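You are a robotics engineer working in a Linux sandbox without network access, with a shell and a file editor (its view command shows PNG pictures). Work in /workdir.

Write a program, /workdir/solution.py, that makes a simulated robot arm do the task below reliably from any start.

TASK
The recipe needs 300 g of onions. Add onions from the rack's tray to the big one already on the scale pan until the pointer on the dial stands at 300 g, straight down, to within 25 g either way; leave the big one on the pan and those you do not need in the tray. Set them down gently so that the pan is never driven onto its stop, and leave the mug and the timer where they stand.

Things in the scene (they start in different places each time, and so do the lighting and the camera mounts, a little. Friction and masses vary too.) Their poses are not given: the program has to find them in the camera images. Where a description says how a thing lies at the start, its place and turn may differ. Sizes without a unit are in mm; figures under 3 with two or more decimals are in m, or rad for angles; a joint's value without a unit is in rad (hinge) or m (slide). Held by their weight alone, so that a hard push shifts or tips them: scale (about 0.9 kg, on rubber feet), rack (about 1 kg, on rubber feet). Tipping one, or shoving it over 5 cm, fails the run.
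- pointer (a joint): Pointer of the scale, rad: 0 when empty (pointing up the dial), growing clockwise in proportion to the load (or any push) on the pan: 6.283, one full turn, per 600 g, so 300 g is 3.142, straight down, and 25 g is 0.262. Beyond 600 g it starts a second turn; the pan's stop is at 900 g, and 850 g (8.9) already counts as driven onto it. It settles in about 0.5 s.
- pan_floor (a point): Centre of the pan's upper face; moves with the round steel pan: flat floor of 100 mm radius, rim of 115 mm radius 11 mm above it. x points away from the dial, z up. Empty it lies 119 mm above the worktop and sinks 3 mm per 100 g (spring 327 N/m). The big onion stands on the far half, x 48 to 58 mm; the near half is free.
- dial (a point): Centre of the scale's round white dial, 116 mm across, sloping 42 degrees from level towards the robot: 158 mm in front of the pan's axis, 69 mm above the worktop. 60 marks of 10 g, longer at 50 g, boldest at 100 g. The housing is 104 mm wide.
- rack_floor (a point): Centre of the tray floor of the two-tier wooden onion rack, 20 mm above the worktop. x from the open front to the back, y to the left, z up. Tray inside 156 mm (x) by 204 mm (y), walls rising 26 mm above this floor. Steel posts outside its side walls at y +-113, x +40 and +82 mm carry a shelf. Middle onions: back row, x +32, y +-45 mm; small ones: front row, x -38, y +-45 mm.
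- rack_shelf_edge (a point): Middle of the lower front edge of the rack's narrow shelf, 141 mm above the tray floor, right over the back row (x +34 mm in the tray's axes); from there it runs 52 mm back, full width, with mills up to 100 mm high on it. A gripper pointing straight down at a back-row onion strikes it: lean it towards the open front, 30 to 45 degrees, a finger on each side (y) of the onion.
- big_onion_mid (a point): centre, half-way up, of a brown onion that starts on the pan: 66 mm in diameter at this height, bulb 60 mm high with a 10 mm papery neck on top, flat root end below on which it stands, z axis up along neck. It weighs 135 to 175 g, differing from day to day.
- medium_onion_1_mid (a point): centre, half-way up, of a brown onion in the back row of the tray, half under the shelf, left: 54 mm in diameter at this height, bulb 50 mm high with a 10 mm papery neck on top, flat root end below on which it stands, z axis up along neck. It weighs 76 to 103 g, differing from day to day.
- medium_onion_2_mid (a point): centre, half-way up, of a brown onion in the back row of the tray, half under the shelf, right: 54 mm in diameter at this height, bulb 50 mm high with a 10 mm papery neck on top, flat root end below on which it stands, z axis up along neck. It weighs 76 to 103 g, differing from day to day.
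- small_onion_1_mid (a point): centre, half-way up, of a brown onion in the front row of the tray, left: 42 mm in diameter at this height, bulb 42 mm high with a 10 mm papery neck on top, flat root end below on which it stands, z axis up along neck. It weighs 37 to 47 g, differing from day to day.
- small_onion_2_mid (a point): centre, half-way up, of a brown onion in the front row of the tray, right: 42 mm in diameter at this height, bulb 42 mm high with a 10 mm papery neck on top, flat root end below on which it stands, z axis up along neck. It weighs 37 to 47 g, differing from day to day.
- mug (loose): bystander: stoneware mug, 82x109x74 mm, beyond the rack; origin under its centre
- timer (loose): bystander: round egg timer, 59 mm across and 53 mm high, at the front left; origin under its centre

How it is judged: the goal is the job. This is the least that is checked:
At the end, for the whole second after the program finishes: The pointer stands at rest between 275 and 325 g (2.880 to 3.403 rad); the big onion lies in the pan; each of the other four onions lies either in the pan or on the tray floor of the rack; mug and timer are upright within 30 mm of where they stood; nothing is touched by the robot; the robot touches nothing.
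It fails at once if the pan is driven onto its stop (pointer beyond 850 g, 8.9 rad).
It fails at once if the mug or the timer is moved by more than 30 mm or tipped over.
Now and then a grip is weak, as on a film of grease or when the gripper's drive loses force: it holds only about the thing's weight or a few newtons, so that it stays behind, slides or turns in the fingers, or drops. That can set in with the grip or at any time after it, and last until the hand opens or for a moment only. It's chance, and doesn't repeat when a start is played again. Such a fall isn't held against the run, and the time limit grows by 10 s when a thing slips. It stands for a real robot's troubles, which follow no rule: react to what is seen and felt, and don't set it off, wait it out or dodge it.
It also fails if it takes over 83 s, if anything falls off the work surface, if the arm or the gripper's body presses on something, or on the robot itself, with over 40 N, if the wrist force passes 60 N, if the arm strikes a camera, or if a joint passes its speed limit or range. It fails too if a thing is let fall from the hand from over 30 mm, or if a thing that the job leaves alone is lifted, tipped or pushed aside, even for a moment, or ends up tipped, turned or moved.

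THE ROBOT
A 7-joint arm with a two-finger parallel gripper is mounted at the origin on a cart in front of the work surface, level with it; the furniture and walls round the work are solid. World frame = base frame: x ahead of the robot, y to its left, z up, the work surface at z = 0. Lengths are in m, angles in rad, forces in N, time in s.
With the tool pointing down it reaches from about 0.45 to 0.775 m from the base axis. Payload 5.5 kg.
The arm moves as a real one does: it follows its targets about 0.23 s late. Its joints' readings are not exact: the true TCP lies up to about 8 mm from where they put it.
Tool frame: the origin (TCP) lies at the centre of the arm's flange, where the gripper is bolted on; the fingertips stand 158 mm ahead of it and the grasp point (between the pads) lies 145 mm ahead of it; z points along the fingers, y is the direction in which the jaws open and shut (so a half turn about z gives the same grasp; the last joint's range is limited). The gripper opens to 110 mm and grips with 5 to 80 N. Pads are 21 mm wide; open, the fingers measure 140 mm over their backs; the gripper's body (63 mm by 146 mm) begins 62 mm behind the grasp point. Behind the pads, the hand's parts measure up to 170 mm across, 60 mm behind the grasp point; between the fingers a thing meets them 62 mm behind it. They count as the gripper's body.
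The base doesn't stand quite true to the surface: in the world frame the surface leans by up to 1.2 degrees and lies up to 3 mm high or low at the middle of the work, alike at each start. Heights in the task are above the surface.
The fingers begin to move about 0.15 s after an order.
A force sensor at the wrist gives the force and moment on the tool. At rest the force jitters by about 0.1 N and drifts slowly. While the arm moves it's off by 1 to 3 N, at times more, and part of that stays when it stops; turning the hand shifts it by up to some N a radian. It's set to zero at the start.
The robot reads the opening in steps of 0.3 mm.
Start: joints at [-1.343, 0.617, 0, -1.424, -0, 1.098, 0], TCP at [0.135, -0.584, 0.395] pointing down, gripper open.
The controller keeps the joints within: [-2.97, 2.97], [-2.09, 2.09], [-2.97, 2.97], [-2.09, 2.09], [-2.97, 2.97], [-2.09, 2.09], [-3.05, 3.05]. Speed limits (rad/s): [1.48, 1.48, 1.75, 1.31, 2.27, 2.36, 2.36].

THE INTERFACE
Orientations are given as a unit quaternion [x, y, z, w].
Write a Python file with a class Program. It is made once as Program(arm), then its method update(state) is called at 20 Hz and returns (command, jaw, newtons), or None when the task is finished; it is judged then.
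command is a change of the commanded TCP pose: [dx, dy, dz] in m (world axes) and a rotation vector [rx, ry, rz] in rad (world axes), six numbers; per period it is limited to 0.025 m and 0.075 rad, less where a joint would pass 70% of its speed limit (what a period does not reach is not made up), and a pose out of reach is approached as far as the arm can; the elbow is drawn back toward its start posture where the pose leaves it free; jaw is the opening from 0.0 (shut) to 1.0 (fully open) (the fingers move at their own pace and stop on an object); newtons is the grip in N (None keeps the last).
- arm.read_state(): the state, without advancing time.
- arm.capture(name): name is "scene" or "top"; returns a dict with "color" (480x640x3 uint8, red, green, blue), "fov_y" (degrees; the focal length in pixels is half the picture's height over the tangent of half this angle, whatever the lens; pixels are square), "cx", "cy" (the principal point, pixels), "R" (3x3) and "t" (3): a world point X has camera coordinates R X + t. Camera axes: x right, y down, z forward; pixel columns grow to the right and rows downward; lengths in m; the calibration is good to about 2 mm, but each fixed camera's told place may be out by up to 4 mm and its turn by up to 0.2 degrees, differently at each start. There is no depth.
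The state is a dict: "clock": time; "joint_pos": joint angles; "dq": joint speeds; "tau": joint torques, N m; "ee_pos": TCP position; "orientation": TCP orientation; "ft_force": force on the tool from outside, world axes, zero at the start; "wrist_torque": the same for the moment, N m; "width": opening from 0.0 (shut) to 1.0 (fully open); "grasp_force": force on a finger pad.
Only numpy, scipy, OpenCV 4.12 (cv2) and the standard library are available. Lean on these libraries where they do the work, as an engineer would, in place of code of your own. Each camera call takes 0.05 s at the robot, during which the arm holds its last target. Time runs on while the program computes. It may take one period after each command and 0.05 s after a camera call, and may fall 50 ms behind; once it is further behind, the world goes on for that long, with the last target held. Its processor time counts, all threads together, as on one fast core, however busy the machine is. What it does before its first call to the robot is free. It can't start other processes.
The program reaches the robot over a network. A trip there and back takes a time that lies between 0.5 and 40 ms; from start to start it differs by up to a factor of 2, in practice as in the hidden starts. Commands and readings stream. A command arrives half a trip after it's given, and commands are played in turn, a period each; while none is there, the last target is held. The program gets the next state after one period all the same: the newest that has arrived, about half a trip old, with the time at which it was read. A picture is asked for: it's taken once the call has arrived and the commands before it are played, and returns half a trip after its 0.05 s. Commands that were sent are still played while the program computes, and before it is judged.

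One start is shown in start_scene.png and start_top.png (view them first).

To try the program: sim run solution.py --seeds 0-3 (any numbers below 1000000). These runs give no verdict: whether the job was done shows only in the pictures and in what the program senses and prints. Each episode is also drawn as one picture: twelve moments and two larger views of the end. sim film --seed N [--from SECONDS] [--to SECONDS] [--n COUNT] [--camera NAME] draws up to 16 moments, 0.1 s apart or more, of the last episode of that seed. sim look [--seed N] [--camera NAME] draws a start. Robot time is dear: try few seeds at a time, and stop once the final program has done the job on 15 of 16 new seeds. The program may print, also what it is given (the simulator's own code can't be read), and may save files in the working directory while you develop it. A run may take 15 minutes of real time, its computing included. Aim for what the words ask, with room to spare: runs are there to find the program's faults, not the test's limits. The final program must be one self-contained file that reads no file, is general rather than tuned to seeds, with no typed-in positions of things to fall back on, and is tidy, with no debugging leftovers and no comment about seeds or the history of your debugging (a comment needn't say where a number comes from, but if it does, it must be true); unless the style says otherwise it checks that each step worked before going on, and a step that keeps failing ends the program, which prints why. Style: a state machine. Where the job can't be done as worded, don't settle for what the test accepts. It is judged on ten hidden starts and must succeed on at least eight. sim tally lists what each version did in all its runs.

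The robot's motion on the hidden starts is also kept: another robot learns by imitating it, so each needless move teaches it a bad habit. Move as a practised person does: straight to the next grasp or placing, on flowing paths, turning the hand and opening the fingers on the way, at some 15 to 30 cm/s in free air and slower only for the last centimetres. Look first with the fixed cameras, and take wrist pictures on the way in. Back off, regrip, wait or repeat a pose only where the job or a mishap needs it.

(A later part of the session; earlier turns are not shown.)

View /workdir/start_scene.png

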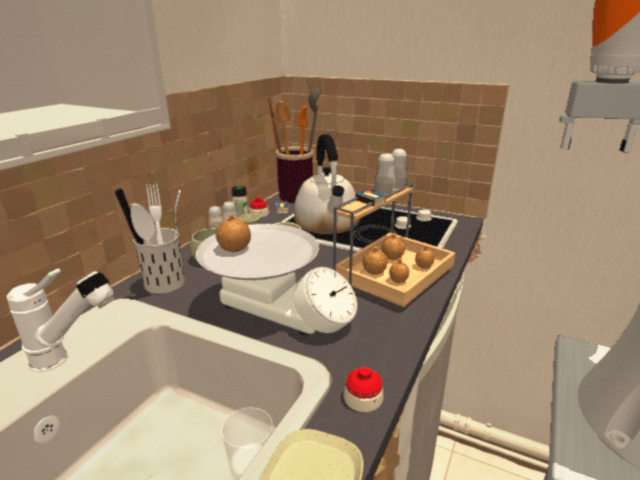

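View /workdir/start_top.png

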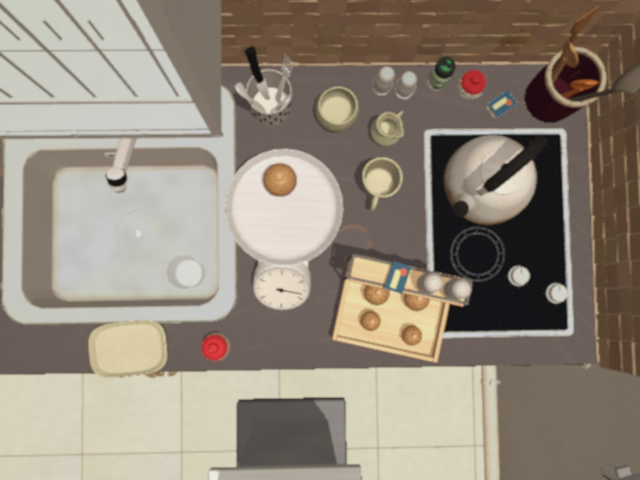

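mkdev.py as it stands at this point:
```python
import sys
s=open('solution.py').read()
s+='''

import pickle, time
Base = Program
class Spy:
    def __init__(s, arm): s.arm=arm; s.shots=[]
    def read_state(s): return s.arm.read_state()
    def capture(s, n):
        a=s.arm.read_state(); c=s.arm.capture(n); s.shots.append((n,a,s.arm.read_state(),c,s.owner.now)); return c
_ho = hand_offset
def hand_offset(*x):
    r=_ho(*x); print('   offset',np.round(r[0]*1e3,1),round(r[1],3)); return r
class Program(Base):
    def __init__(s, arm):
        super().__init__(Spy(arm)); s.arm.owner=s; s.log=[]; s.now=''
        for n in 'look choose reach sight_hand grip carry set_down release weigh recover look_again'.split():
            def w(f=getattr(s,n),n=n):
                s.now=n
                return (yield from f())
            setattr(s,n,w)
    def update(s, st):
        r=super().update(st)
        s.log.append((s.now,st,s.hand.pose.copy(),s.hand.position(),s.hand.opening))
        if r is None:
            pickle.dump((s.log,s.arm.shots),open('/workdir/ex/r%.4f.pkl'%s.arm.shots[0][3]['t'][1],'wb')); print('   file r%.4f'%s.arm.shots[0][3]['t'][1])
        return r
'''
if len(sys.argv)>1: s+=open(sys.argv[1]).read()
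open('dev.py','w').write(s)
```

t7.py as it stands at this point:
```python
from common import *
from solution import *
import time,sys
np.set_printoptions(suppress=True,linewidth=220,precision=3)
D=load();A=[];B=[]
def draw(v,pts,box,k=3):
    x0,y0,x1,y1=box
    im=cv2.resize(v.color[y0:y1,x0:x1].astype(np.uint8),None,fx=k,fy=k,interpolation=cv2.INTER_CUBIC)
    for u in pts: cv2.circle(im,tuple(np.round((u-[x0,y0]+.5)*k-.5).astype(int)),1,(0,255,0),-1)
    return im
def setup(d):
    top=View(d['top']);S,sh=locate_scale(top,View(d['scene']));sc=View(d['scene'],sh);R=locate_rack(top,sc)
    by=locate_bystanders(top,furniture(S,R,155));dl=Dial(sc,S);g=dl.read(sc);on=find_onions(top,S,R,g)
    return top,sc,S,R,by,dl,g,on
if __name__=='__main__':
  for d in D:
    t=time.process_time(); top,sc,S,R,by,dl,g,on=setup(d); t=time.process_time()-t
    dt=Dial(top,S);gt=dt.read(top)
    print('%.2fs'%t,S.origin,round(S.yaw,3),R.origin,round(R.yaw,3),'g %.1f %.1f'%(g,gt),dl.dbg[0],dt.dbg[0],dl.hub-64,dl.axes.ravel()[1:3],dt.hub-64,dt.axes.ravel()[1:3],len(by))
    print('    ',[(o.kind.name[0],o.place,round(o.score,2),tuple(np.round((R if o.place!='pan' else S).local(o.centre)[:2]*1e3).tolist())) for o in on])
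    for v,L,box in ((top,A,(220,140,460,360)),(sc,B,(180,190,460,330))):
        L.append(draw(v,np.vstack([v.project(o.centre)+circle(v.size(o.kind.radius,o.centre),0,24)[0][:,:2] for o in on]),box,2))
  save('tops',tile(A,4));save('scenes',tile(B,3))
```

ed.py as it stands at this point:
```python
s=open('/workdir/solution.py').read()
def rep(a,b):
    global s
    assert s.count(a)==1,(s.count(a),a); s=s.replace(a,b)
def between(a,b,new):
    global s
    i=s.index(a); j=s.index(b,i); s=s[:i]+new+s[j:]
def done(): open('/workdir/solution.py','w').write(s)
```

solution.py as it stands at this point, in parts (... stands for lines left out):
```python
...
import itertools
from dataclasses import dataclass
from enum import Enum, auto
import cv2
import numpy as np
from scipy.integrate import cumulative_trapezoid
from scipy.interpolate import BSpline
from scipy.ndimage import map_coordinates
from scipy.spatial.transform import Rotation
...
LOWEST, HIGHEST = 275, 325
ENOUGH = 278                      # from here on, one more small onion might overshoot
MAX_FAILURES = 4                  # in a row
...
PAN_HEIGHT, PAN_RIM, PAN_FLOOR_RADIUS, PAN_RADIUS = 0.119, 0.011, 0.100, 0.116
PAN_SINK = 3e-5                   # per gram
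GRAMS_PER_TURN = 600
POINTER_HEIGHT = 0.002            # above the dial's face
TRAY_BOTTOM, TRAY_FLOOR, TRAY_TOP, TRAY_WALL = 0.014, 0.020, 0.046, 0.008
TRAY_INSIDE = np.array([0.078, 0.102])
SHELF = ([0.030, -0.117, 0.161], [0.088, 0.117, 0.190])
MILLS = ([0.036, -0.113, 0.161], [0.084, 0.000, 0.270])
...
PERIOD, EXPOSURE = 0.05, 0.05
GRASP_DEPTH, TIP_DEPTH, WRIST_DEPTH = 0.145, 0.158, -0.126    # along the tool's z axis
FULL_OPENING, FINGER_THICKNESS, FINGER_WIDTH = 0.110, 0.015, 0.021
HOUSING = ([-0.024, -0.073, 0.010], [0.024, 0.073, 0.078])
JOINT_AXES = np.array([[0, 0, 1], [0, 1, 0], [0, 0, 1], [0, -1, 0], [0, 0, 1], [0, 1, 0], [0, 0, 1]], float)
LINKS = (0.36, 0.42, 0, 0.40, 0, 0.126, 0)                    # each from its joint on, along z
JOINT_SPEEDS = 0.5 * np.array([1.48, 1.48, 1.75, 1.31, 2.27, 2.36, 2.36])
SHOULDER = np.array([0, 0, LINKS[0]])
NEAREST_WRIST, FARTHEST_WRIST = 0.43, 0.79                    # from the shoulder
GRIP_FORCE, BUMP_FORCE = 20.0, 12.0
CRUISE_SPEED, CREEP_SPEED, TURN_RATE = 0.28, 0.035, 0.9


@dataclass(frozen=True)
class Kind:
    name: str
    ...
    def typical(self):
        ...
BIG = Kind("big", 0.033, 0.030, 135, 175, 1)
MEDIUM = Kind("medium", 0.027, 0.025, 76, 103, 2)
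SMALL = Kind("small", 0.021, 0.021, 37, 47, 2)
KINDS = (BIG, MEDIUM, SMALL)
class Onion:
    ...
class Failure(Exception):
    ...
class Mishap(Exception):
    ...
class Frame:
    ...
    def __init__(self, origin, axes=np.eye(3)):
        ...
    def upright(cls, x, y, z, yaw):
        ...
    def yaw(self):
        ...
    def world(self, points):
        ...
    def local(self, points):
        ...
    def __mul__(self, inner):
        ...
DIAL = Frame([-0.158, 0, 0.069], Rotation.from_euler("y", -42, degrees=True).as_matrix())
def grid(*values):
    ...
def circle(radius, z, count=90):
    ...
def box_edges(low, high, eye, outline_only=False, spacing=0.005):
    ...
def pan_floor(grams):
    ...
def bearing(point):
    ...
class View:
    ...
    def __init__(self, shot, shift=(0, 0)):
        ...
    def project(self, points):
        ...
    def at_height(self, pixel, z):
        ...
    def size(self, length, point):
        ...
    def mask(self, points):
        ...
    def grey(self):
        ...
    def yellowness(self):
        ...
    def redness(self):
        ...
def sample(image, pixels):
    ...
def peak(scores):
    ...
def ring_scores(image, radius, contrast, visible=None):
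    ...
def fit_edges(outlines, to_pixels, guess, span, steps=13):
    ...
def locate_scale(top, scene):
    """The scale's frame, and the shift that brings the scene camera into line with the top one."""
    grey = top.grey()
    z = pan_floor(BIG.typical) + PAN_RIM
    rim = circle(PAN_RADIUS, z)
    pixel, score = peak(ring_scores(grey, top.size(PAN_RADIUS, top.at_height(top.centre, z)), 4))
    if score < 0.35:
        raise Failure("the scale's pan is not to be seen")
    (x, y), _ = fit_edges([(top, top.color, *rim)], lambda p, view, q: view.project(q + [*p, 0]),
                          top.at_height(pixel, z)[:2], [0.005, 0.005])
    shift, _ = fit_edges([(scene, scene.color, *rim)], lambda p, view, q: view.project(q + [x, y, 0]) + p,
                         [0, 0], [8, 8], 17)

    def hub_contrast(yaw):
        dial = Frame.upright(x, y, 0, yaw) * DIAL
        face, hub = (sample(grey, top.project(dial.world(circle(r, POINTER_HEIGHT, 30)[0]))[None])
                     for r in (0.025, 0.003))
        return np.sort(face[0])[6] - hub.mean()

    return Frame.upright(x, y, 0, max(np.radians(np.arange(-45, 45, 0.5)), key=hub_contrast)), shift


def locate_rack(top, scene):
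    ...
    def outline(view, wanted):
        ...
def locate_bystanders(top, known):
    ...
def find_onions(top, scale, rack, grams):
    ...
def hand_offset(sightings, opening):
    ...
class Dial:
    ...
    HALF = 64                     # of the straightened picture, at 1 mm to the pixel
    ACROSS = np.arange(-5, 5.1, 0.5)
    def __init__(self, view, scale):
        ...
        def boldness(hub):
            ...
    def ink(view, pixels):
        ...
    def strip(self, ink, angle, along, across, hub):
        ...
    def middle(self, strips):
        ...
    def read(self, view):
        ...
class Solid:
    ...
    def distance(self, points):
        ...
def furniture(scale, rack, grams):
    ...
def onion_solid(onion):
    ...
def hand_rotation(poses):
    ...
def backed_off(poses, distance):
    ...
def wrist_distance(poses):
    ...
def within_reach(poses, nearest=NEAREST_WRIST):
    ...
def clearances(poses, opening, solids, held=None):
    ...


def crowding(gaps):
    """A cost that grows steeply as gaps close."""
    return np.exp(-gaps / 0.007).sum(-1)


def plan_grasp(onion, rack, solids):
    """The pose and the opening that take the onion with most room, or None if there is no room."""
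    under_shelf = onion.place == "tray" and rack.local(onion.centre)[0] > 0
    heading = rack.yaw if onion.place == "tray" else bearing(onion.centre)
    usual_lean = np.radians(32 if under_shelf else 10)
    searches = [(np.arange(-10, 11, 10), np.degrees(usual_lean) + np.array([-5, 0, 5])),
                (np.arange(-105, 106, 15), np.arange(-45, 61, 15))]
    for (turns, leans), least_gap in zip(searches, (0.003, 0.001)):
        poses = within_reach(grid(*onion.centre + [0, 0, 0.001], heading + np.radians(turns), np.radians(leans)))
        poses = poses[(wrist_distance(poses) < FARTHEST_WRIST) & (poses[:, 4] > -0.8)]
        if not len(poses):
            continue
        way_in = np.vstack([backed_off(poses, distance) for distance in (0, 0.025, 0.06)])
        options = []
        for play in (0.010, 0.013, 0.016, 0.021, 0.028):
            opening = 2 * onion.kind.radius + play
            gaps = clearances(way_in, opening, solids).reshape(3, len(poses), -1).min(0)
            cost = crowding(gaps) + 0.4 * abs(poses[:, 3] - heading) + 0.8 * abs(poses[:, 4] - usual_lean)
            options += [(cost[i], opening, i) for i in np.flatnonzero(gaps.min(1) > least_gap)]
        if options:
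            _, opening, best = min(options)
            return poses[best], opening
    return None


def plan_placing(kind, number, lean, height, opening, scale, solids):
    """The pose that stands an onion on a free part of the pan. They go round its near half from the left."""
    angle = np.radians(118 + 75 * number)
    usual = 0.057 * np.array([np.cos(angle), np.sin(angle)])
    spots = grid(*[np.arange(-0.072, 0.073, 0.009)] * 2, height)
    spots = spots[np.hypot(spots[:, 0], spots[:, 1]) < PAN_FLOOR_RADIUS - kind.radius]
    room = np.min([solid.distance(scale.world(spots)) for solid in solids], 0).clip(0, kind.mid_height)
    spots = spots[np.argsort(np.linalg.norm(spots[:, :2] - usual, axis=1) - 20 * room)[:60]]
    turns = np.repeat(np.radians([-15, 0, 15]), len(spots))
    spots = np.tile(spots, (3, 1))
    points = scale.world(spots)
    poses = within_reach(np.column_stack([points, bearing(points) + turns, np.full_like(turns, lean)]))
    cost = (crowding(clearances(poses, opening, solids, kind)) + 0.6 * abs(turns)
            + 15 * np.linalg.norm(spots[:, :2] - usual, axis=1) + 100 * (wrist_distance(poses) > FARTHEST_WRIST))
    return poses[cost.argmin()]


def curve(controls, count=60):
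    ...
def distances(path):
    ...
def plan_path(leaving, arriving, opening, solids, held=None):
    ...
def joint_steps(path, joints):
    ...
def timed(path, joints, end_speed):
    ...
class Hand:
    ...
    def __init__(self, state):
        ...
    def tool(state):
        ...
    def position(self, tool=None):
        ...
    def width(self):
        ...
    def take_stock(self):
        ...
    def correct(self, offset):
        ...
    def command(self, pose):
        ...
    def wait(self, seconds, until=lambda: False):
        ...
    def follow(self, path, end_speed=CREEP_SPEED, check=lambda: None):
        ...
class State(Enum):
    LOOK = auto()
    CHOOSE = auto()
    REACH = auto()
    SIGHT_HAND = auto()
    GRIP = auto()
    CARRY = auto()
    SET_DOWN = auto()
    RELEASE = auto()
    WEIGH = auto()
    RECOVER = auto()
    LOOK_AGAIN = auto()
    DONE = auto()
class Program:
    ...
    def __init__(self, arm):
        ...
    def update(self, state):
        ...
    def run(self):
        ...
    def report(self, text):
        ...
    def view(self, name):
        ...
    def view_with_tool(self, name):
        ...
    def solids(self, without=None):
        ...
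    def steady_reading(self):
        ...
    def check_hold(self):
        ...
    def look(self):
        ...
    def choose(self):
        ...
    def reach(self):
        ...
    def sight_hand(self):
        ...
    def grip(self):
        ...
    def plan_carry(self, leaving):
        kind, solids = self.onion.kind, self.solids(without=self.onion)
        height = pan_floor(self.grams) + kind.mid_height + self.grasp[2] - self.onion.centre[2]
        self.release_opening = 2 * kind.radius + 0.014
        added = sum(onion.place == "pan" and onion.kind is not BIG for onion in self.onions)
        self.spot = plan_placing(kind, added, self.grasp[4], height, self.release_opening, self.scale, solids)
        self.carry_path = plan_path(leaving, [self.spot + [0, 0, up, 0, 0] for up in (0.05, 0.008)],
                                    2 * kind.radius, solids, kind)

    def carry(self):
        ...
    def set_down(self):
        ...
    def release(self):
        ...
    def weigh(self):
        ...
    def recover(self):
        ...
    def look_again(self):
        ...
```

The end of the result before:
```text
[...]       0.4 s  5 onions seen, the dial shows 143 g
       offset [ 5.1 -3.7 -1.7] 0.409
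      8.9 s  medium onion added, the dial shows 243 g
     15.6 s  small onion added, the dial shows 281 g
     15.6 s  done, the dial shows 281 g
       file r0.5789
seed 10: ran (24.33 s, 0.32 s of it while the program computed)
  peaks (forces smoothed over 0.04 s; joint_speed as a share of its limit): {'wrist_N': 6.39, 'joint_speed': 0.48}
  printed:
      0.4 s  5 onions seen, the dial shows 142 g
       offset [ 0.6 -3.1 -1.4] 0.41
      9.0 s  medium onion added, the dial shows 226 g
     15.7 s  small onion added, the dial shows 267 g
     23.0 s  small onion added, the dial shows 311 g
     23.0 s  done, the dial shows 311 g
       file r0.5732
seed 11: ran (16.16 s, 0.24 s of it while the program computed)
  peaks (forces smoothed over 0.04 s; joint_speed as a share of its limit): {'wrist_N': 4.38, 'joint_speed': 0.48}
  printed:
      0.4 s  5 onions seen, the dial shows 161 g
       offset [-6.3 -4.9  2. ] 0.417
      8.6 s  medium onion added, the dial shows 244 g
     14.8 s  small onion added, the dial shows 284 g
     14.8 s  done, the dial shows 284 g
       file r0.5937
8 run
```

```bash
cd /workdir; cat > drop.txt <<'E'

Logged = Program
class Program(Logged):
    n = 0; carries = 0; prev=''
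    def update(s, st):
        r = super().update(st)
        if s.now == 'carry' and s.prev != 'carry': s.carries += 1
        s.prev = s.now
        if r and s.now == 'carry' and s.carries == WHICH:
            s.n += 1
            if TICK <= s.n < TICK + 4:
                if s.n == TICK: print('   injected drop')
                r = (r[0], (s.held_width + .008) / .11, r[2])
        return r
E
cat > dt.sh <<'E'
# which tick seeds
sed "s/WHICH/$1/g;s/TICK/$2/g" drop.txt > d.txt; python3 mkdev.py d.txt; cp dev.py dropdev.py; echo "== onion $1 tick $2"; sim run dropdev.py --seeds $3 | grep -v "offset\|^. run\|printed"
E
sh dt.sh 1 1 0; sh dt.sh 1 14 1; sh dt.sh 1 20 0,3;  sh dt.sh 2 19 5,9
```

```text
== onion 1 tick 1
seed 0: ran (16.28 s, 0.29 s of it while the program computed)
  peaks (forces smoothed over 0.04 s; joint_speed as a share of its limit): {'wrist_N': 5.06, 'joint_speed': 0.47}
      0.4 s  5 onions seen, the dial shows 154 g
       injected drop
      8.5 s  medium onion added, the dial shows 255 g
     14.9 s  small onion added, the dial shows 297 g
     14.9 s  done, the dial shows 297 g
       file r0.5888
seed 0 drawn, picture: /workdir/pics/film_27_0.png
== onion 1 tick 14
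seed 1: ran (28.43 s, 0.68 s of it while the program computed)
  peaks (forces smoothed over 0.04 s; joint_speed as a share of its limit): {'wrist_N': 5.72, 'joint_speed': 0.47}
      0.5 s  5 onions seen, the dial shows 140 g
       injected drop
      6.1 s  CARRY: the medium onion slipped out
      7.5 s  big in pan, small in tray, medium in tray, small in tray, medium in tray
     14.1 s  medium onion added, the dial shows 226 g
     20.4 s  small onion added, the dial shows 261 g
     27.1 s  small onion added, the dial shows 302 g
     27.1 s  done, the dial shows 302 g
       file r0.5576
seed 1 drawn, picture: /workdir/pics/film_28_1.png
== onion 1 tick 20
seed 0: ran (24.45 s, 0.38 s of it while the program computed)
  peaks (forces smoothed over 0.04 s; joint_speed as a share of its limit): {'wrist_N': 8.59, 'joint_speed': 0.52}
      0.4 s  5 onions seen, the dial shows 154 g
       injected drop
      6.1 s  CARRY: the medium onion slipped out
      9.6 s  big in pan, medium in worktop, small in tray, small in tray, medium in tray
     16.3 s  medium onion added, the dial shows 258 g
     23.1 s  small onion added, the dial shows 299 g
     23.1 s  done, the dial shows 299 g
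       file r0.5888
seed 3: ran (9.72 s, 0.6 s of it while the program computed)
  peaks (forces smoothed over 0.04 s; joint_speed as a share of its limit): {'wrist_N': 6.58, 'joint_speed': 0.48}
      0.4 s  5 onions seen, the dial shows 148 g
       injected drop
      6.1 s  CARRY: the medium onion slipped out
      8.3 s  medium in worktop, big in pan, medium in tray, small in tray, small in tray
      8.3 s  giving up in CHOOSE: the onion on the worktop cannot be put on the pan
       file r0.5691
seed 0 drawn, picture: /workdir/pics/film_30_0.png
seed 3 drawn, picture: /workdir/pics/film_30_3.png
== onion 2 tick 19
seed 5: ran (20.78 s, 0.54 s of it while the program computed)
  peaks (forces smoothed over 0.04 s; joint_speed as a share of its limit): {'wrist_N': 6.48, 'joint_speed': 0.5}
      0.4 s  5 onions seen, the dial shows 168 g
      8.7 s  medium onion added, the dial shows 254 g
       injected drop
     12.7 s  CARRY: the small onion slipped out
     13.9 s  small in tray, medium in pan, big in pan, medium in tray, small in tray
     16.9 s  GRIP: the fingers shut to 0 mm on the small onion
     19.3 s  medium in pan, big in pan, small in worktop, small in tray
     19.3 s  giving up in CHOOSE: the onion on the worktop cannot be put on the pan
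       file r0.5802
seed 9: ran (24.33 s, 0.53 s of it while the program computed)
  peaks (forces smoothed over 0.04 s; joint_speed as a share of its limit): {'wrist_N': 6.57, 'joint_speed': 0.51}
      0.6 s  5 onions seen, the dial shows 143 g
      9.0 s  medium onion added, the dial shows 243 g
       injected drop
     13.1 s  CARRY: the small onion slipped out
     16.4 s  medium in pan, big in pan, small in tray, medium in tray, small in worktop
     23.0 s  small onion added, the dial shows 281 g
     23.0 s  done, the dial shows 281 g
       file r0.5789
seed 5 drawn, picture: /workdir/pics/film_32_5.png
seed 9 drawn, picture: /workdir/pics/film_32_9.png
```

```bash
cd /workdir; cat > rv.py <<'E'
from t7 import *
ims=[]
for f in sys.argv[1:]:
    log,shots=pickle.load(open('ex/%s.pkl'%f,'rb'))
    top,sc,S,R,by,dl,g,on=setup({'top':shots[0][3],'scene':shots[1][3]})
    for n,a,b,c,now in shots[2:]:
        if n=='top' and now=='look_again':
            v=View(c); on=find_onions(v,S,R,g)
            print(f,round(b['clock'],1),[(o.kind.name[0],o.place[0],round(o.score,2),*np.round(R.local(o.centre)[:2]*1e3).tolist()) for o in on])
            ims.append(draw(v,np.vstack([v.project(o.centre)+circle(v.size(o.kind.radius,o.centre),0,24)[0][:,:2] for o in on]),(220,140,460,380),2))
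save('z',tile(ims[:20],4))
E
python3 rv.py r0.5576 r0.5888 r0.5691 r0.5802 r0.5789; sim film --seed 5 --from 12 --to 19.5 --n 16
```

View /workdir/pics/z.png

```text
r0.5576 7.1 [('b', 'p', 0.97, 96.0, 264.0), ('s', 't', 0.93, -31.0, -44.0), ('m', 't', 0.91, 29.0, -47.0), ('s', 't', 0.88, -33.0, 40.0), ('m', 't', 0.73, 53.0, 75.0)]
r0.5576 7.3 [('b', 'p', 0.97, 96.0, 264.0), ('s', 't', 0.93, -31.0, -44.0), ('m', 't', 0.91, 29.0, -47.0), ('s', 't', 0.85, -33.0, 41.0), ('m', 't', 0.73, 53.0, 75.0)]
r0.5888 7.1 [('b', 'p', 0.97, 175.0, 309.0), ('m', 't', 0.91, 38.0, -45.0), ('s', 't', 0.91, -35.0, -46.0), ('s', 't', 0.86, -42.0, 41.0)]
r0.5888 9.2 [('b', 'p', 0.97, 175.0, 309.0), ('m', 'w', 0.96, -114.0, 200.0), ('s', 't', 0.92, -42.0, 41.0), ('s', 't', 0.91, -35.0, -46.0), ('m', 't', 0.91, 38.0, -45.0)]
r0.5888 9.4 [('b', 'p', 0.97, 175.0, 309.0), ('m', 'w', 0.96, -114.0, 200.0), ('s', 't', 0.92, -42.0, 41.0), ('s', 't', 0.91, -35.0, -46.0), ('m', 't', 0.91, 38.0, -45.0)]
r0.5691 7.1 [('m', 'w', 0.97, 175.0, 205.0), ('b', 'p', 0.96, 107.0, 281.0), ('m', 't', 0.95, 31.0, -43.0), ('s', 't', 0.95, -32.0, -43.0), ('s', 't', 0.94, -42.0, 49.0)]
r0.5691 7.4 [('b', 'p', 0.96, 107.0, 281.0), ('m', 'w', 0.95, 186.0, 225.0), ('m', 't', 0.95, 31.0, -43.0), ('s', 't', 0.94, -32.0, -43.0), ('s', 't', 0.94, -42.0, 49.0)]
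r0.5691 7.6 [('b', 'p', 0.96, 107.0, 281.0), ('m', 't', 0.95, 31.0, -43.0), ('m', 'w', 0.95, 191.0, 225.0), ('s', 't', 0.94, -32.0, -43.0), ('s', 't', 0.94, -42.0, 49.0)]
r0.5691 7.9 [('m', 'w', 0.96, 190.0, 227.0), ('b', 'p', 0.96, 107.0, 281.0), ('m', 't', 0.95, 31.0, -43.0), ('s', 't', 0.95, -32.0, -43.0), ('s', 't', 0.94, -42.0, 49.0)]
r0.5691 8.1 [('m', 'w', 0.96, 190.0, 227.0), ('b', 'p', 0.96, 107.0, 281.0), ('m', 't', 0.95, 31.0, -43.0), ('s', 't', 0.95, -32.0, -43.0), ('s', 't', 0.94, -42.0, 49.0)]
r0.5802 13.6 [('s', 't', 0.97, -35.0, -41.0), ('m', 'p', 0.97, 10.0, 324.0), ('b', 'p', 0.96, 83.0, 347.0), ('m', 't', 0.96, 32.0, -45.0), ('s', 't', 0.77, 49.0, 56.0)]
r0.5802 13.8 [('s', 't', 0.97, -35.0, -41.0), ('m', 'p', 0.97, 10.0, 324.0), ('b', 'p', 0.96, 83.0, 347.0), ('m', 't', 0.96, 32.0, -45.0), ('s', 't', 0.77, 49.0, 56.0)]
r0.5802 18.4 [('m', 'p', 0.97, 10.0, 324.0), ('b', 'p', 0.96, 83.0, 347.0), ('s', 'w', 0.87, 2.0, 189.0), ('s', 't', 0.83, 29.0, -52.0), ('m', 't', 0.56, 50.0, 26.0)]
r0.5802 18.7 [('m', 'p', 0.97, 10.0, 324.0), ('b', 'p', 0.96, 83.0, 347.0), ('s', 'w', 0.87, 2.0, 189.0), ('s', 't', 0.77, 47.0, -25.0)]
r0.5802 18.9 [('m', 'p', 0.97, 10.0, 324.0), ('b', 'p', 0.96, 83.0, 347.0), ('s', 'w', 0.87, 2.0, 189.0), ('s', 't', 0.76, 46.0, -26.0)]
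r0.5802 19.2 [('m', 'p', 0.97, 10.0, 324.0), ('b', 'p', 0.96, 83.0, 347.0), ('s', 'w', 0.88, 2.0, 189.0), ('s', 't', 0.75, 46.0, -26.0)]
r0.5789 14.1 [('m', 'p', 0.97, 131.0, 305.0), ('b', 'p', 0.96, 207.0, 276.0), ('s', 't', 0.9, -33.0, -41.0), ('m', 't', 0.88, 32.0, -44.0)]
r0.5789 16.1 [('m', 'p', 0.97, 131.0, 305.0), ('b', 'p', 0.96, 207.0, 276.0), ('s', 't', 0.9, -33.0, -41.0), ('s', 'w', 0.89, -80.0, 190.0), ('m', 't', 0.88, 32.0, -44.0)]
r0.5789 16.3 [('m', 'p', 0.97, 131.0, 305.0), ('b', 'p', 0.96, 207.0, 276.0), ('s', 't', 0.9, -33.0, -41.0), ('m', 't', 0.88, 32.0, -44.0), ('s', 'w', 0.88, -80.0, 190.0)]
picture: /workdir/pics/part_0_5.png
```

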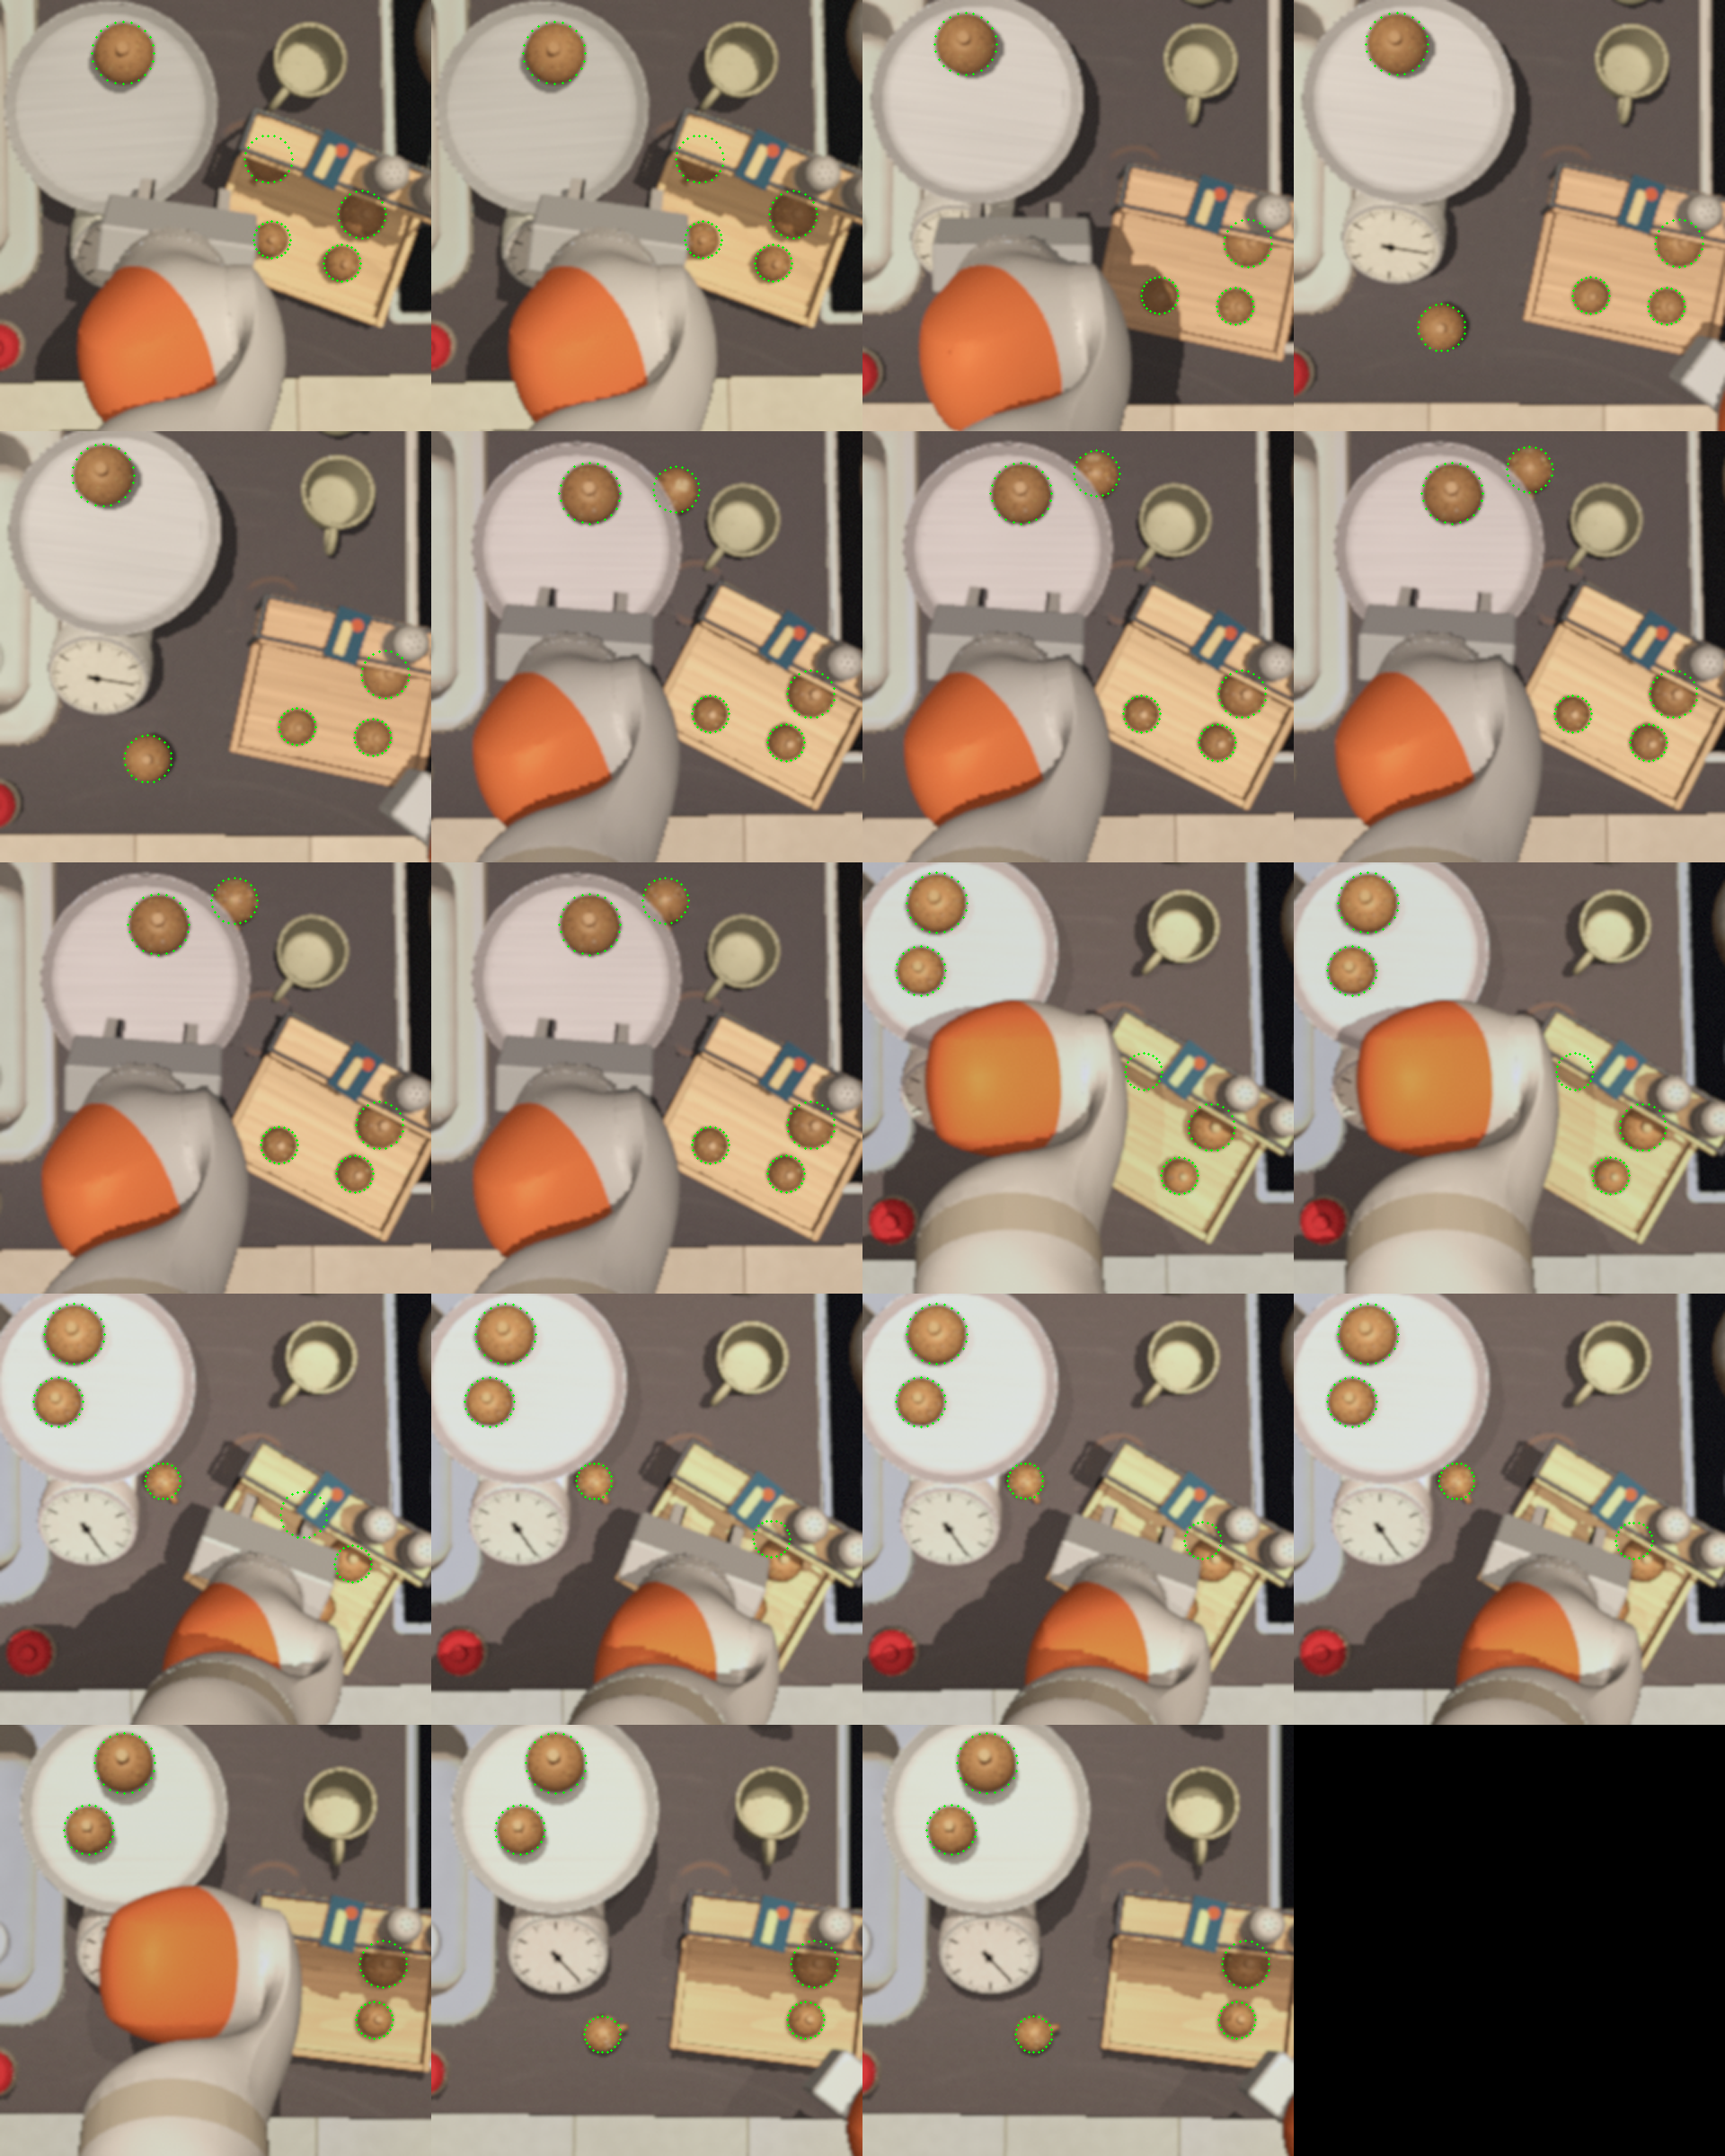

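```bash
cd /workdir; cat > t10.py <<'E'
from t7 import *
from multiprocessing import Pool
import solution
def job(k):
    top,sc,S,R,by,dl,g,on=setup(D[k]); base=furniture(S,R,g)+by
    im=cv2.resize(top.color[120:400,200:520].astype(np.uint8),None,fx=2,fy=2); n=[0,0,0]; tm=0
    for x,y in grid(np.arange(.40,.83,.03),np.arange(-.2,.12,.03)):
        kind=(MEDIUM,SMALL)[k%2]
        o=Onion(kind,np.array([x,y,kind.mid_height+R.origin[2]]),'worktop')
        if min(s.distance([o.centre])[0] for s in base[1:])<kind.radius: continue
        if all(abs(R.local(o.centre)[:2])<TRAY_INSIDE): continue
        so=base+[onion_solid(q) for q in on]
        t=time.process_time(); p=plan_grasp(o,R,so+[onion_solid(o)]); tm=max(tm,time.process_time()-t); c=(255,0,0); i=0
        if p:
            P=Program(None);P.scale,P.rack,P.bystanders,P.grams,P.onions=S,R,by,g,on+[o];P.onion=o;P.grasp=p[0]
            try:
                yaw=bearing(R.origin)-.25; st=np.array([.49*np.cos(yaw),.49*np.sin(yaw),.22,yaw,0])
                plan_path([st],[within_reach(backed_off(p[0],d)) for d in (.085,.04,0)],p[1],P.solids())
                P.plan_carry([backed_off(P.grasp, d) for d in (0, 0.025, 0.095)]); c=(0,255,0); i=2
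            except Failure: c=(255,255,0); i=1
        n[i]+=1
        cv2.circle(im,((top.project(o.centre)-[200,120])*2).astype(int),5,c,-1)
    print(k,n,round(tm,2)); return im
if __name__=='__main__': save('z',tile(Pool(4).map(job,[0,3,4,5,9,2]),3))
E
OMP_NUM_THREADS=1 OPENBLAS_NUM_THREADS=1 python3 t10.py
```

View /workdir/pics/z.png

```text
5 [27, 4, 26] 0.17
3 [33, 6, 27] 0.15
0 [21, 2, 30] 0.16
2 [29, 1, 28] 0.13
4 [21, 1, 31] 0.17
9 [34, 7, 34] 0.17
```

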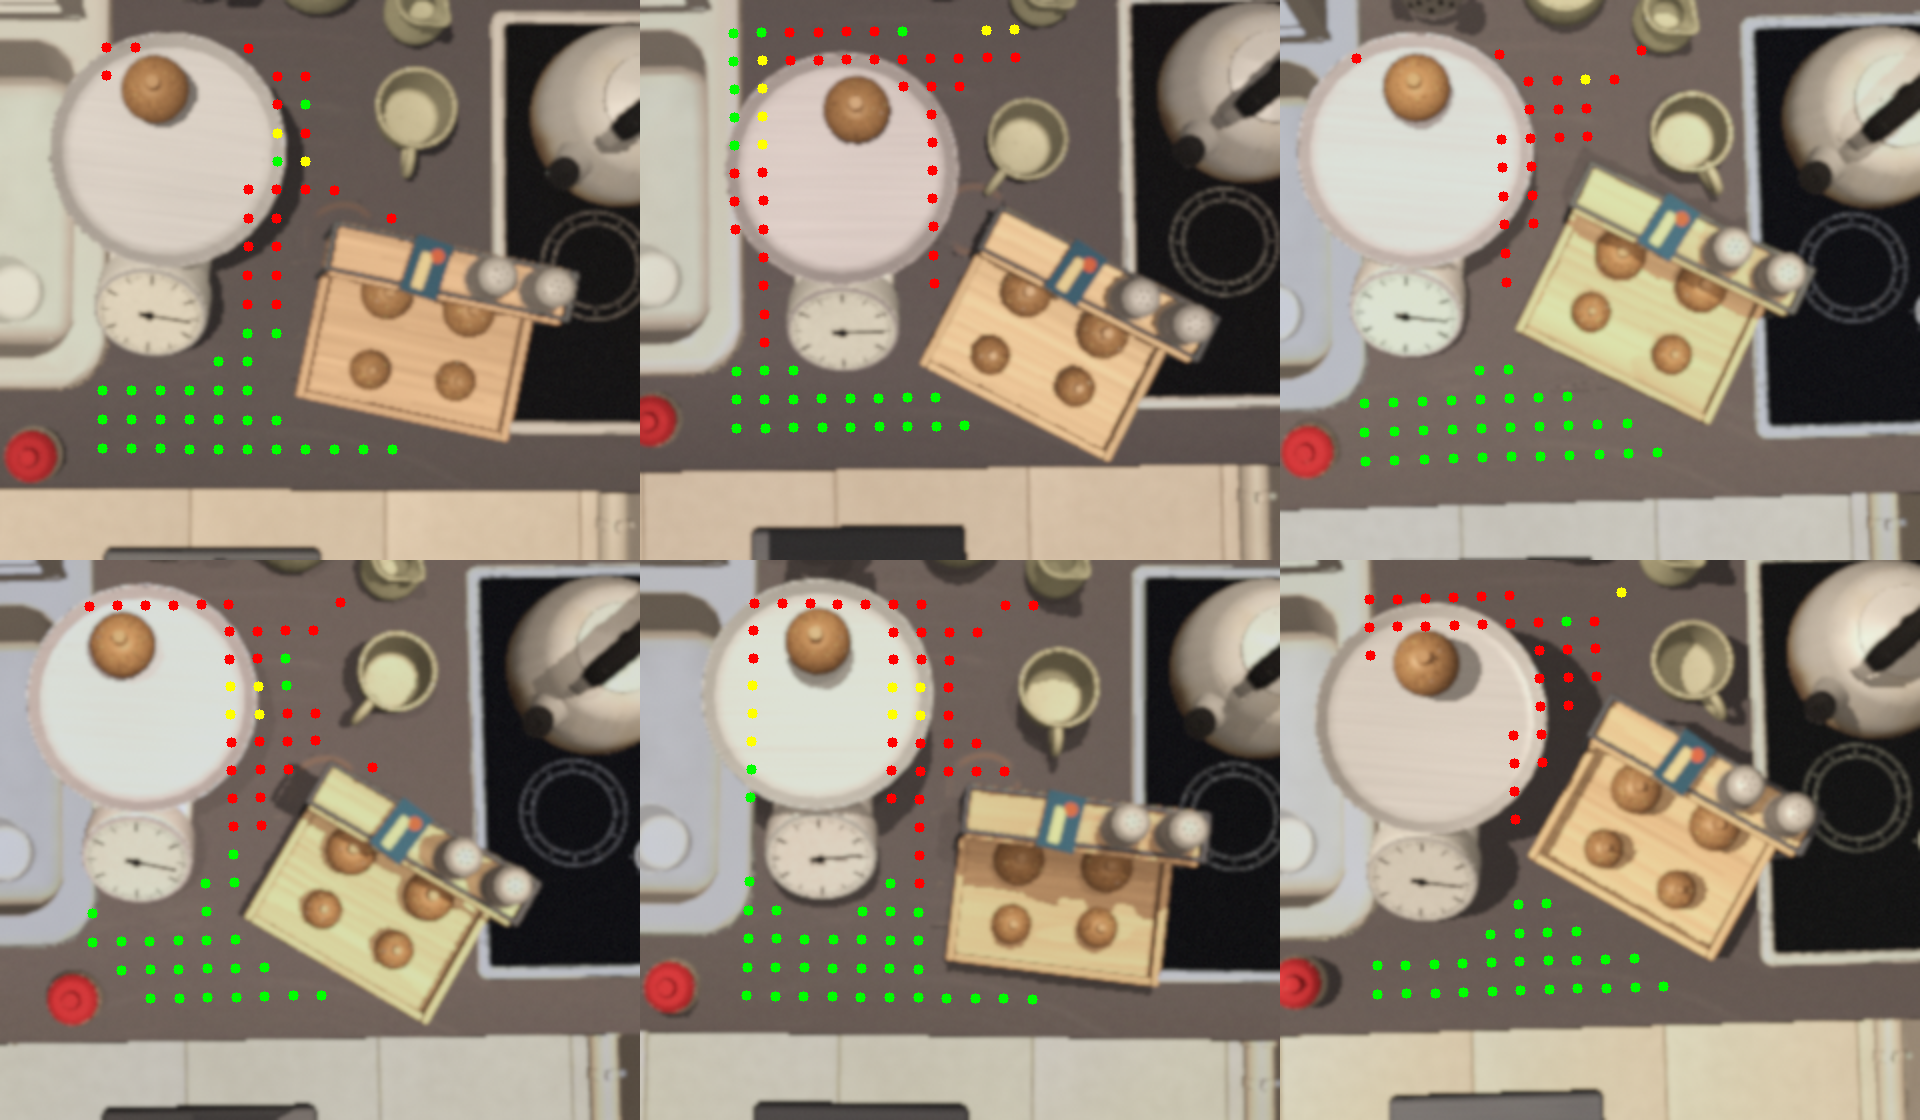

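```bash
cd /workdir; python3 - <<'E'
from ed import *
between("def plan_grasp","def plan_placing",'''def plan_grasp(onion, rack, solids):
    """The pose and the opening that take the onion with most room, or None if there is no room.

    The usual grasp is tried first; then all headings and leans, and lastly with the fingertips.
    """
    under_shelf = onion.place == "tray" and rack.local(onion.centre)[0] > 0
    heading = rack.yaw if onion.place == "tray" else bearing(onion.centre)
    usual_lean = np.radians(32 if under_shelf else 10)
    for turns, leans, short, least_gap in (
            ([-10, 0, 10], np.degrees(usual_lean) + [-5, 0, 5], -0.0, 0.003),
            (np.arange(-90, 91, 15), np.arange(-30, 46, 15), 0.0, 0.003),
            (np.arange(-100, 101, 8), np.arange(-35, 50, 7), 0.005, -0.001)):
        poses = grid(*onion.centre + [0, 0, 0.001], heading + np.radians(turns), np.radians(leans))
        poses = within_reach(backed_off(poses, short))
        sideways = abs(poses[:, 4] * np.sin(poses[:, 3] - bearing(poses)))
        poses = poses[(wrist_distance(poses) < FARTHEST_WRIST) & (sideways < MOST_SIDE_LEAN)]
        if not len(poses):
            continue
        way_in = np.vstack([backed_off(poses, distance) for distance in (0, 0.025, 0.06)])
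        options = []
        for play in (0.010, 0.013, 0.016, 0.021, 0.028):
            opening = 2 * onion.kind.radius + play
            gaps = clearances(way_in, opening, solids).reshape(3, len(poses), -1).min(0)
            cost = crowding(gaps) + 0.4 * abs(poses[:, 3] - heading) + 0.8 * abs(poses[:, 4] - usual_lean)
            options += [(cost[i], opening, i) for i in np.flatnonzero(gaps.min(1) > least_gap)]
        if options:
            _, opening, best = min(options)
            return poses[best], opening
    return None


'''.replace("-0.0, 0.003","0.0, 0.003").replace("0.005, -0.001","0.005, 0.0"))
rep("GRIP_FORCE, BUMP","MOST_SIDE_LEAN = 0.45                                         # keeps the wrist over the work\nGRIP_FORCE, BUMP")
rep("plan_placing(kind, added, self.grasp[4], height,","plan_placing(kind, added, max(self.grasp[4], 0), height,")
done()
E
OMP_NUM_THREADS=1 OPENBLAS_NUM_THREADS=1 python3 t10.py
cat > t11.py <<'E'
from t7 import *
def stats(v,on):
    red=v.redness(); lb=np.log((v.color[...,0]+4)/(v.color[...,2]+4)); out=[]
    for o in on:
        m=np.zeros(red.shape,np.uint8); cv2.circle(m,np.rint(v.project(o.centre)).astype(int),int(.8*v.size(o.kind.radius,o.centre)),1,-1)
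        vis=1-cv2.dilate(np.maximum(*(v.mask(R.world(grid(*zip(*b)))) for b in (SHELF,MILLS))),np.ones((3,3)))
        m=(m*vis)>0
        out.append('%s%s %.2f r%.2f n%d'%(o.kind.name[0],o.place[0],o.score,np.percentile(red[m],60),m.sum()))
    return ' | '.join(out)
for d in D:
    top,sc,S,R,by,dl,g,on=setup(d); print(stats(top,on))
for f in ['r0.5576','r0.5802']:
    log,shots=pickle.load(open('ex/%s.pkl'%f,'rb'))
    top,sc,S,R,by,dl,g,on=setup({'top':shots[0][3],'scene':shots[1][3]})
    for n,a,b,c,now in shots[2:]:
        if n=='top' and now=='look_again': v=View(c); print(f,stats(v,find_onions(v,S,R,g)))
E
python3 t11.py
```

View /workdir/pics/z.png

```text
5 [22, 6, 29] 0.41
0 [15, 5, 33] 0.45
2 [26, 3, 29] 0.37
4 [17, 5, 31] 0.29
9 [38, 2, 35] 0.4
bp 0.97 r0.33 n529 | mt 0.92 r0.32 n134 | mt 0.91 r0.32 n138 | st 0.91 r0.32 n197 | st 0.90 r0.33 n197
bp 0.97 r0.32 n529 | st 0.93 r0.32 n197 | st 0.93 r0.32 n197 | mt 0.91 r0.36 n203 | mt 0.91 r0.36 n238
bp 0.96 r0.33 n529 | st 0.92 r0.33 n197 | st 0.92 r0.32 n197 | mt 0.92 r0.32 n247 | mt 0.91 r0.31 n183
bp 0.96 r0.33 n529 | mt 0.95 r0.33 n181 | st 0.94 r0.33 n197 | mt 0.94 r0.32 n206 | st 0.94 r0.33 n197
st 0.97 r0.30 n197 | st 0.97 r0.31 n197 | bp 0.97 r0.31 n529 | mt 0.95 r0.32 n163 | mt 0.94 r0.31 n225
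st 0.98 r0.32 n197 | st 0.97 r0.31 n197 | bp 0.97 r0.31 n529 | mt 0.96 r0.33 n206 | mt 0.96 r0.31 n208
st 0.97 r0.29 n197 | st 0.96 r0.29 n197 | bp 0.95 r0.28 n529 | mt 0.80 r0.30 n213 | mt 0.80 r0.29 n193
st 0.97 r0.31 n197 | st 0.97 r0.30 n197 | bp 0.96 r0.31 n529 | mt 0.96 r0.32 n279 | mt 0.96 r0.31 n274
bp 0.97 r0.32 n529 | mt 0.97 r0.33 n209 | st 0.96 r0.32 n197 | mt 0.96 r0.34 n108 | st 0.96 r0.33 n197
st 0.96 r0.32 n197 | bp 0.95 r0.32 n529 | st 0.91 r0.33 n197 | mt 0.88 r0.36 n191 | mt 0.87 r0.36 n225
bp 0.96 r0.29 n529 | mt 0.93 r0.31 n171 | st 0.92 r0.32 n197 | mt 0.92 r0.32 n225 | st 0.92 r0.31 n149
bp 0.94 r0.34 n529 | st 0.92 r0.32 n197 | mt 0.92 r0.34 n159 | st 0.91 r0.32 n197 | mt 0.91 r0.36 n169
r0.5576 bp 0.97 r0.33 n529 | st 0.93 r0.33 n197 | mt 0.91 r0.36 n238 | st 0.88 r0.32 n197 | mt 0.73 r0.36 n22
r0.5576 bp 0.97 r0.33 n529 | st 0.93 r0.33 n197 | mt 0.91 r0.36 n238 | st 0.85 r0.32 n197 | mt 0.73 r0.36 n22
r0.5802 st 0.97 r0.31 n197 | mp 0.97 r0.33 n377 | bp 0.96 r0.32 n529 | mt 0.96 r0.32 n208 | st 0.77 r0.23 n24
r0.5802 st 0.97 r0.31 n197 | mp 0.97 r0.33 n377 | bp 0.96 r0.32 n529 | mt 0.96 r0.32 n208 | st 0.77 r0.23 n24
r0.5802 mp 0.97 r0.32 n377 | bp 0.96 r0.31 n529 | sw 0.87 r0.30 n149 | st 0.83 r0.30 n160 | mt 0.56 r0.22 n52
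r0.5802 mp 0.97 r0.32 n377 | bp 0.96 r0.31 n529 | sw 0.87 r0.30 n149 | st 0.77 r0.34 n31
r0.5802 mp 0.97 r0.32 n377 | bp 0.96 r0.31 n529 | sw 0.87 r0.30 n149 | st 0.76 r0.33 n43
r0.5802 mp 0.97 r0.32 n377 | bp 0.96 r0.31 n529 | sw 0.88 r0.30 n149 | st 0.75 r0.33 n43
```

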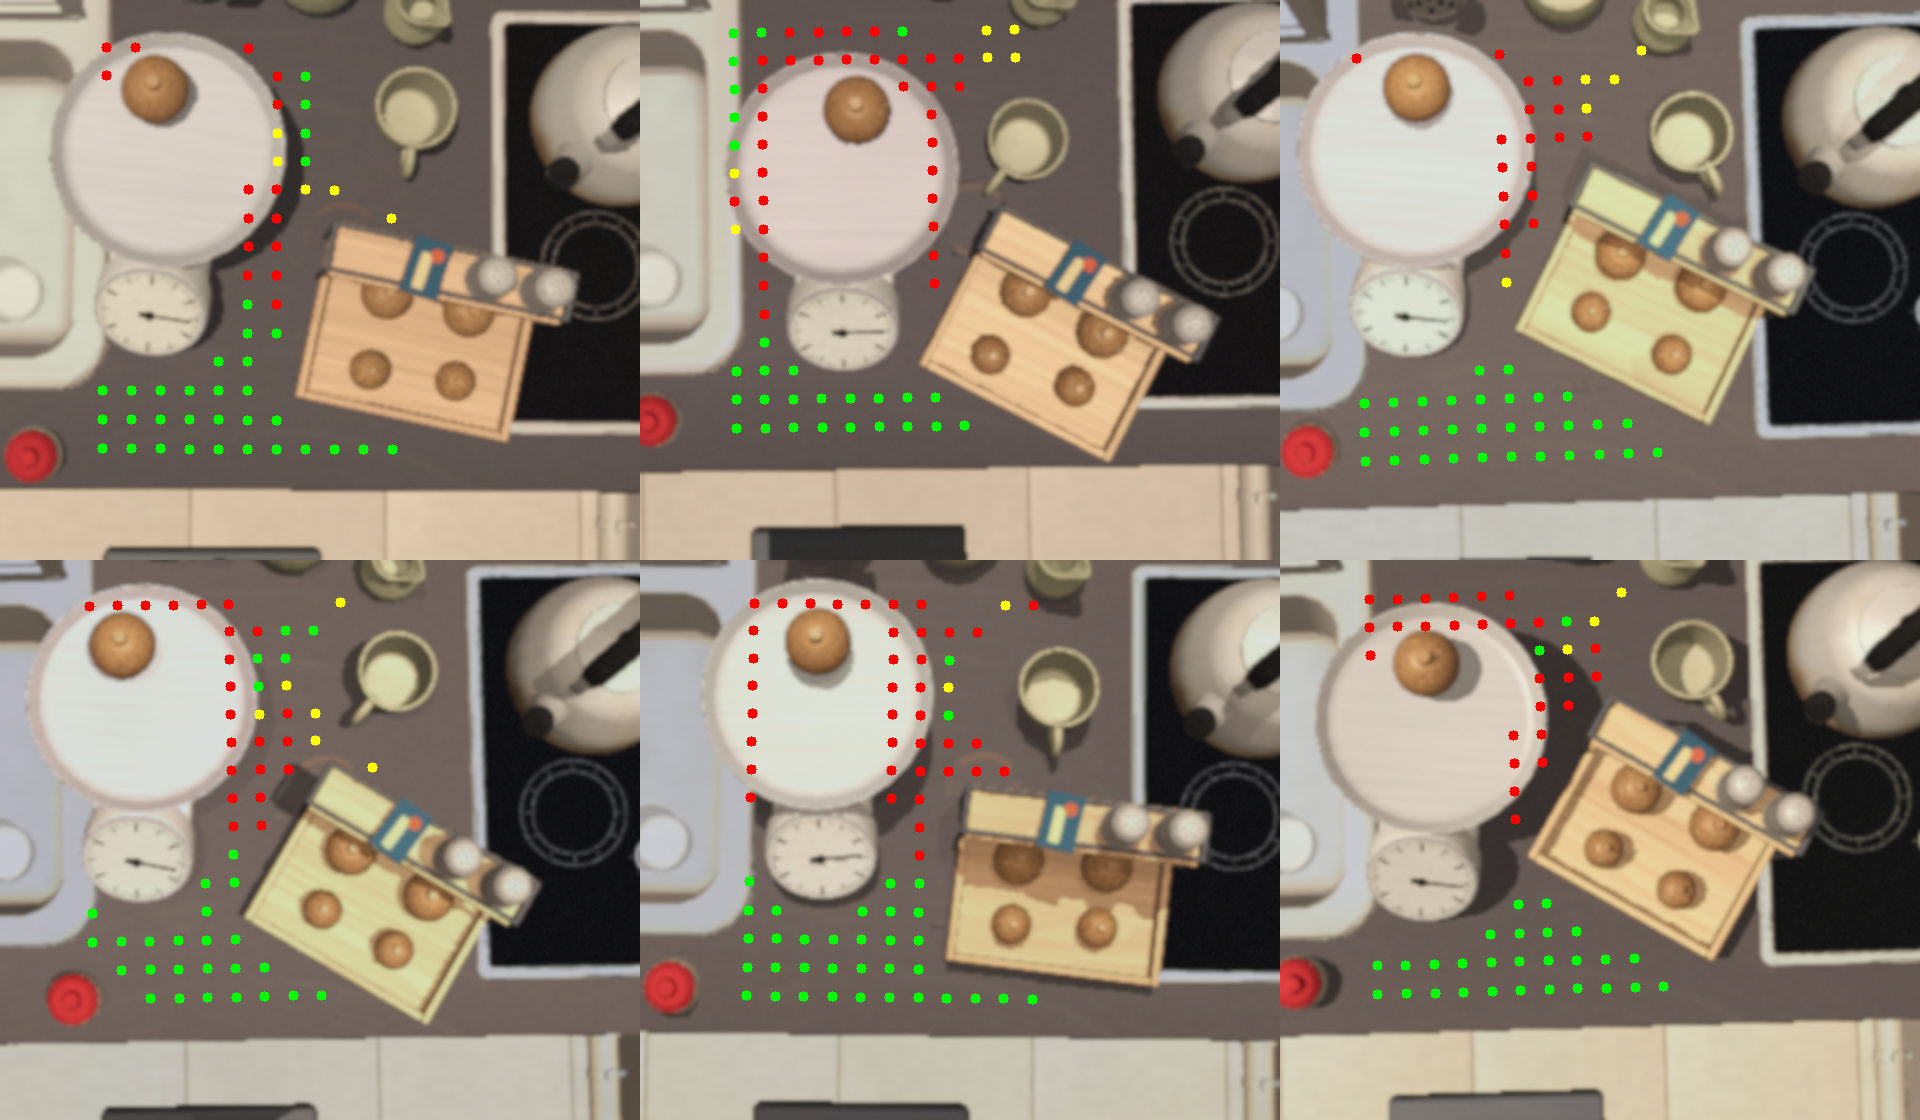

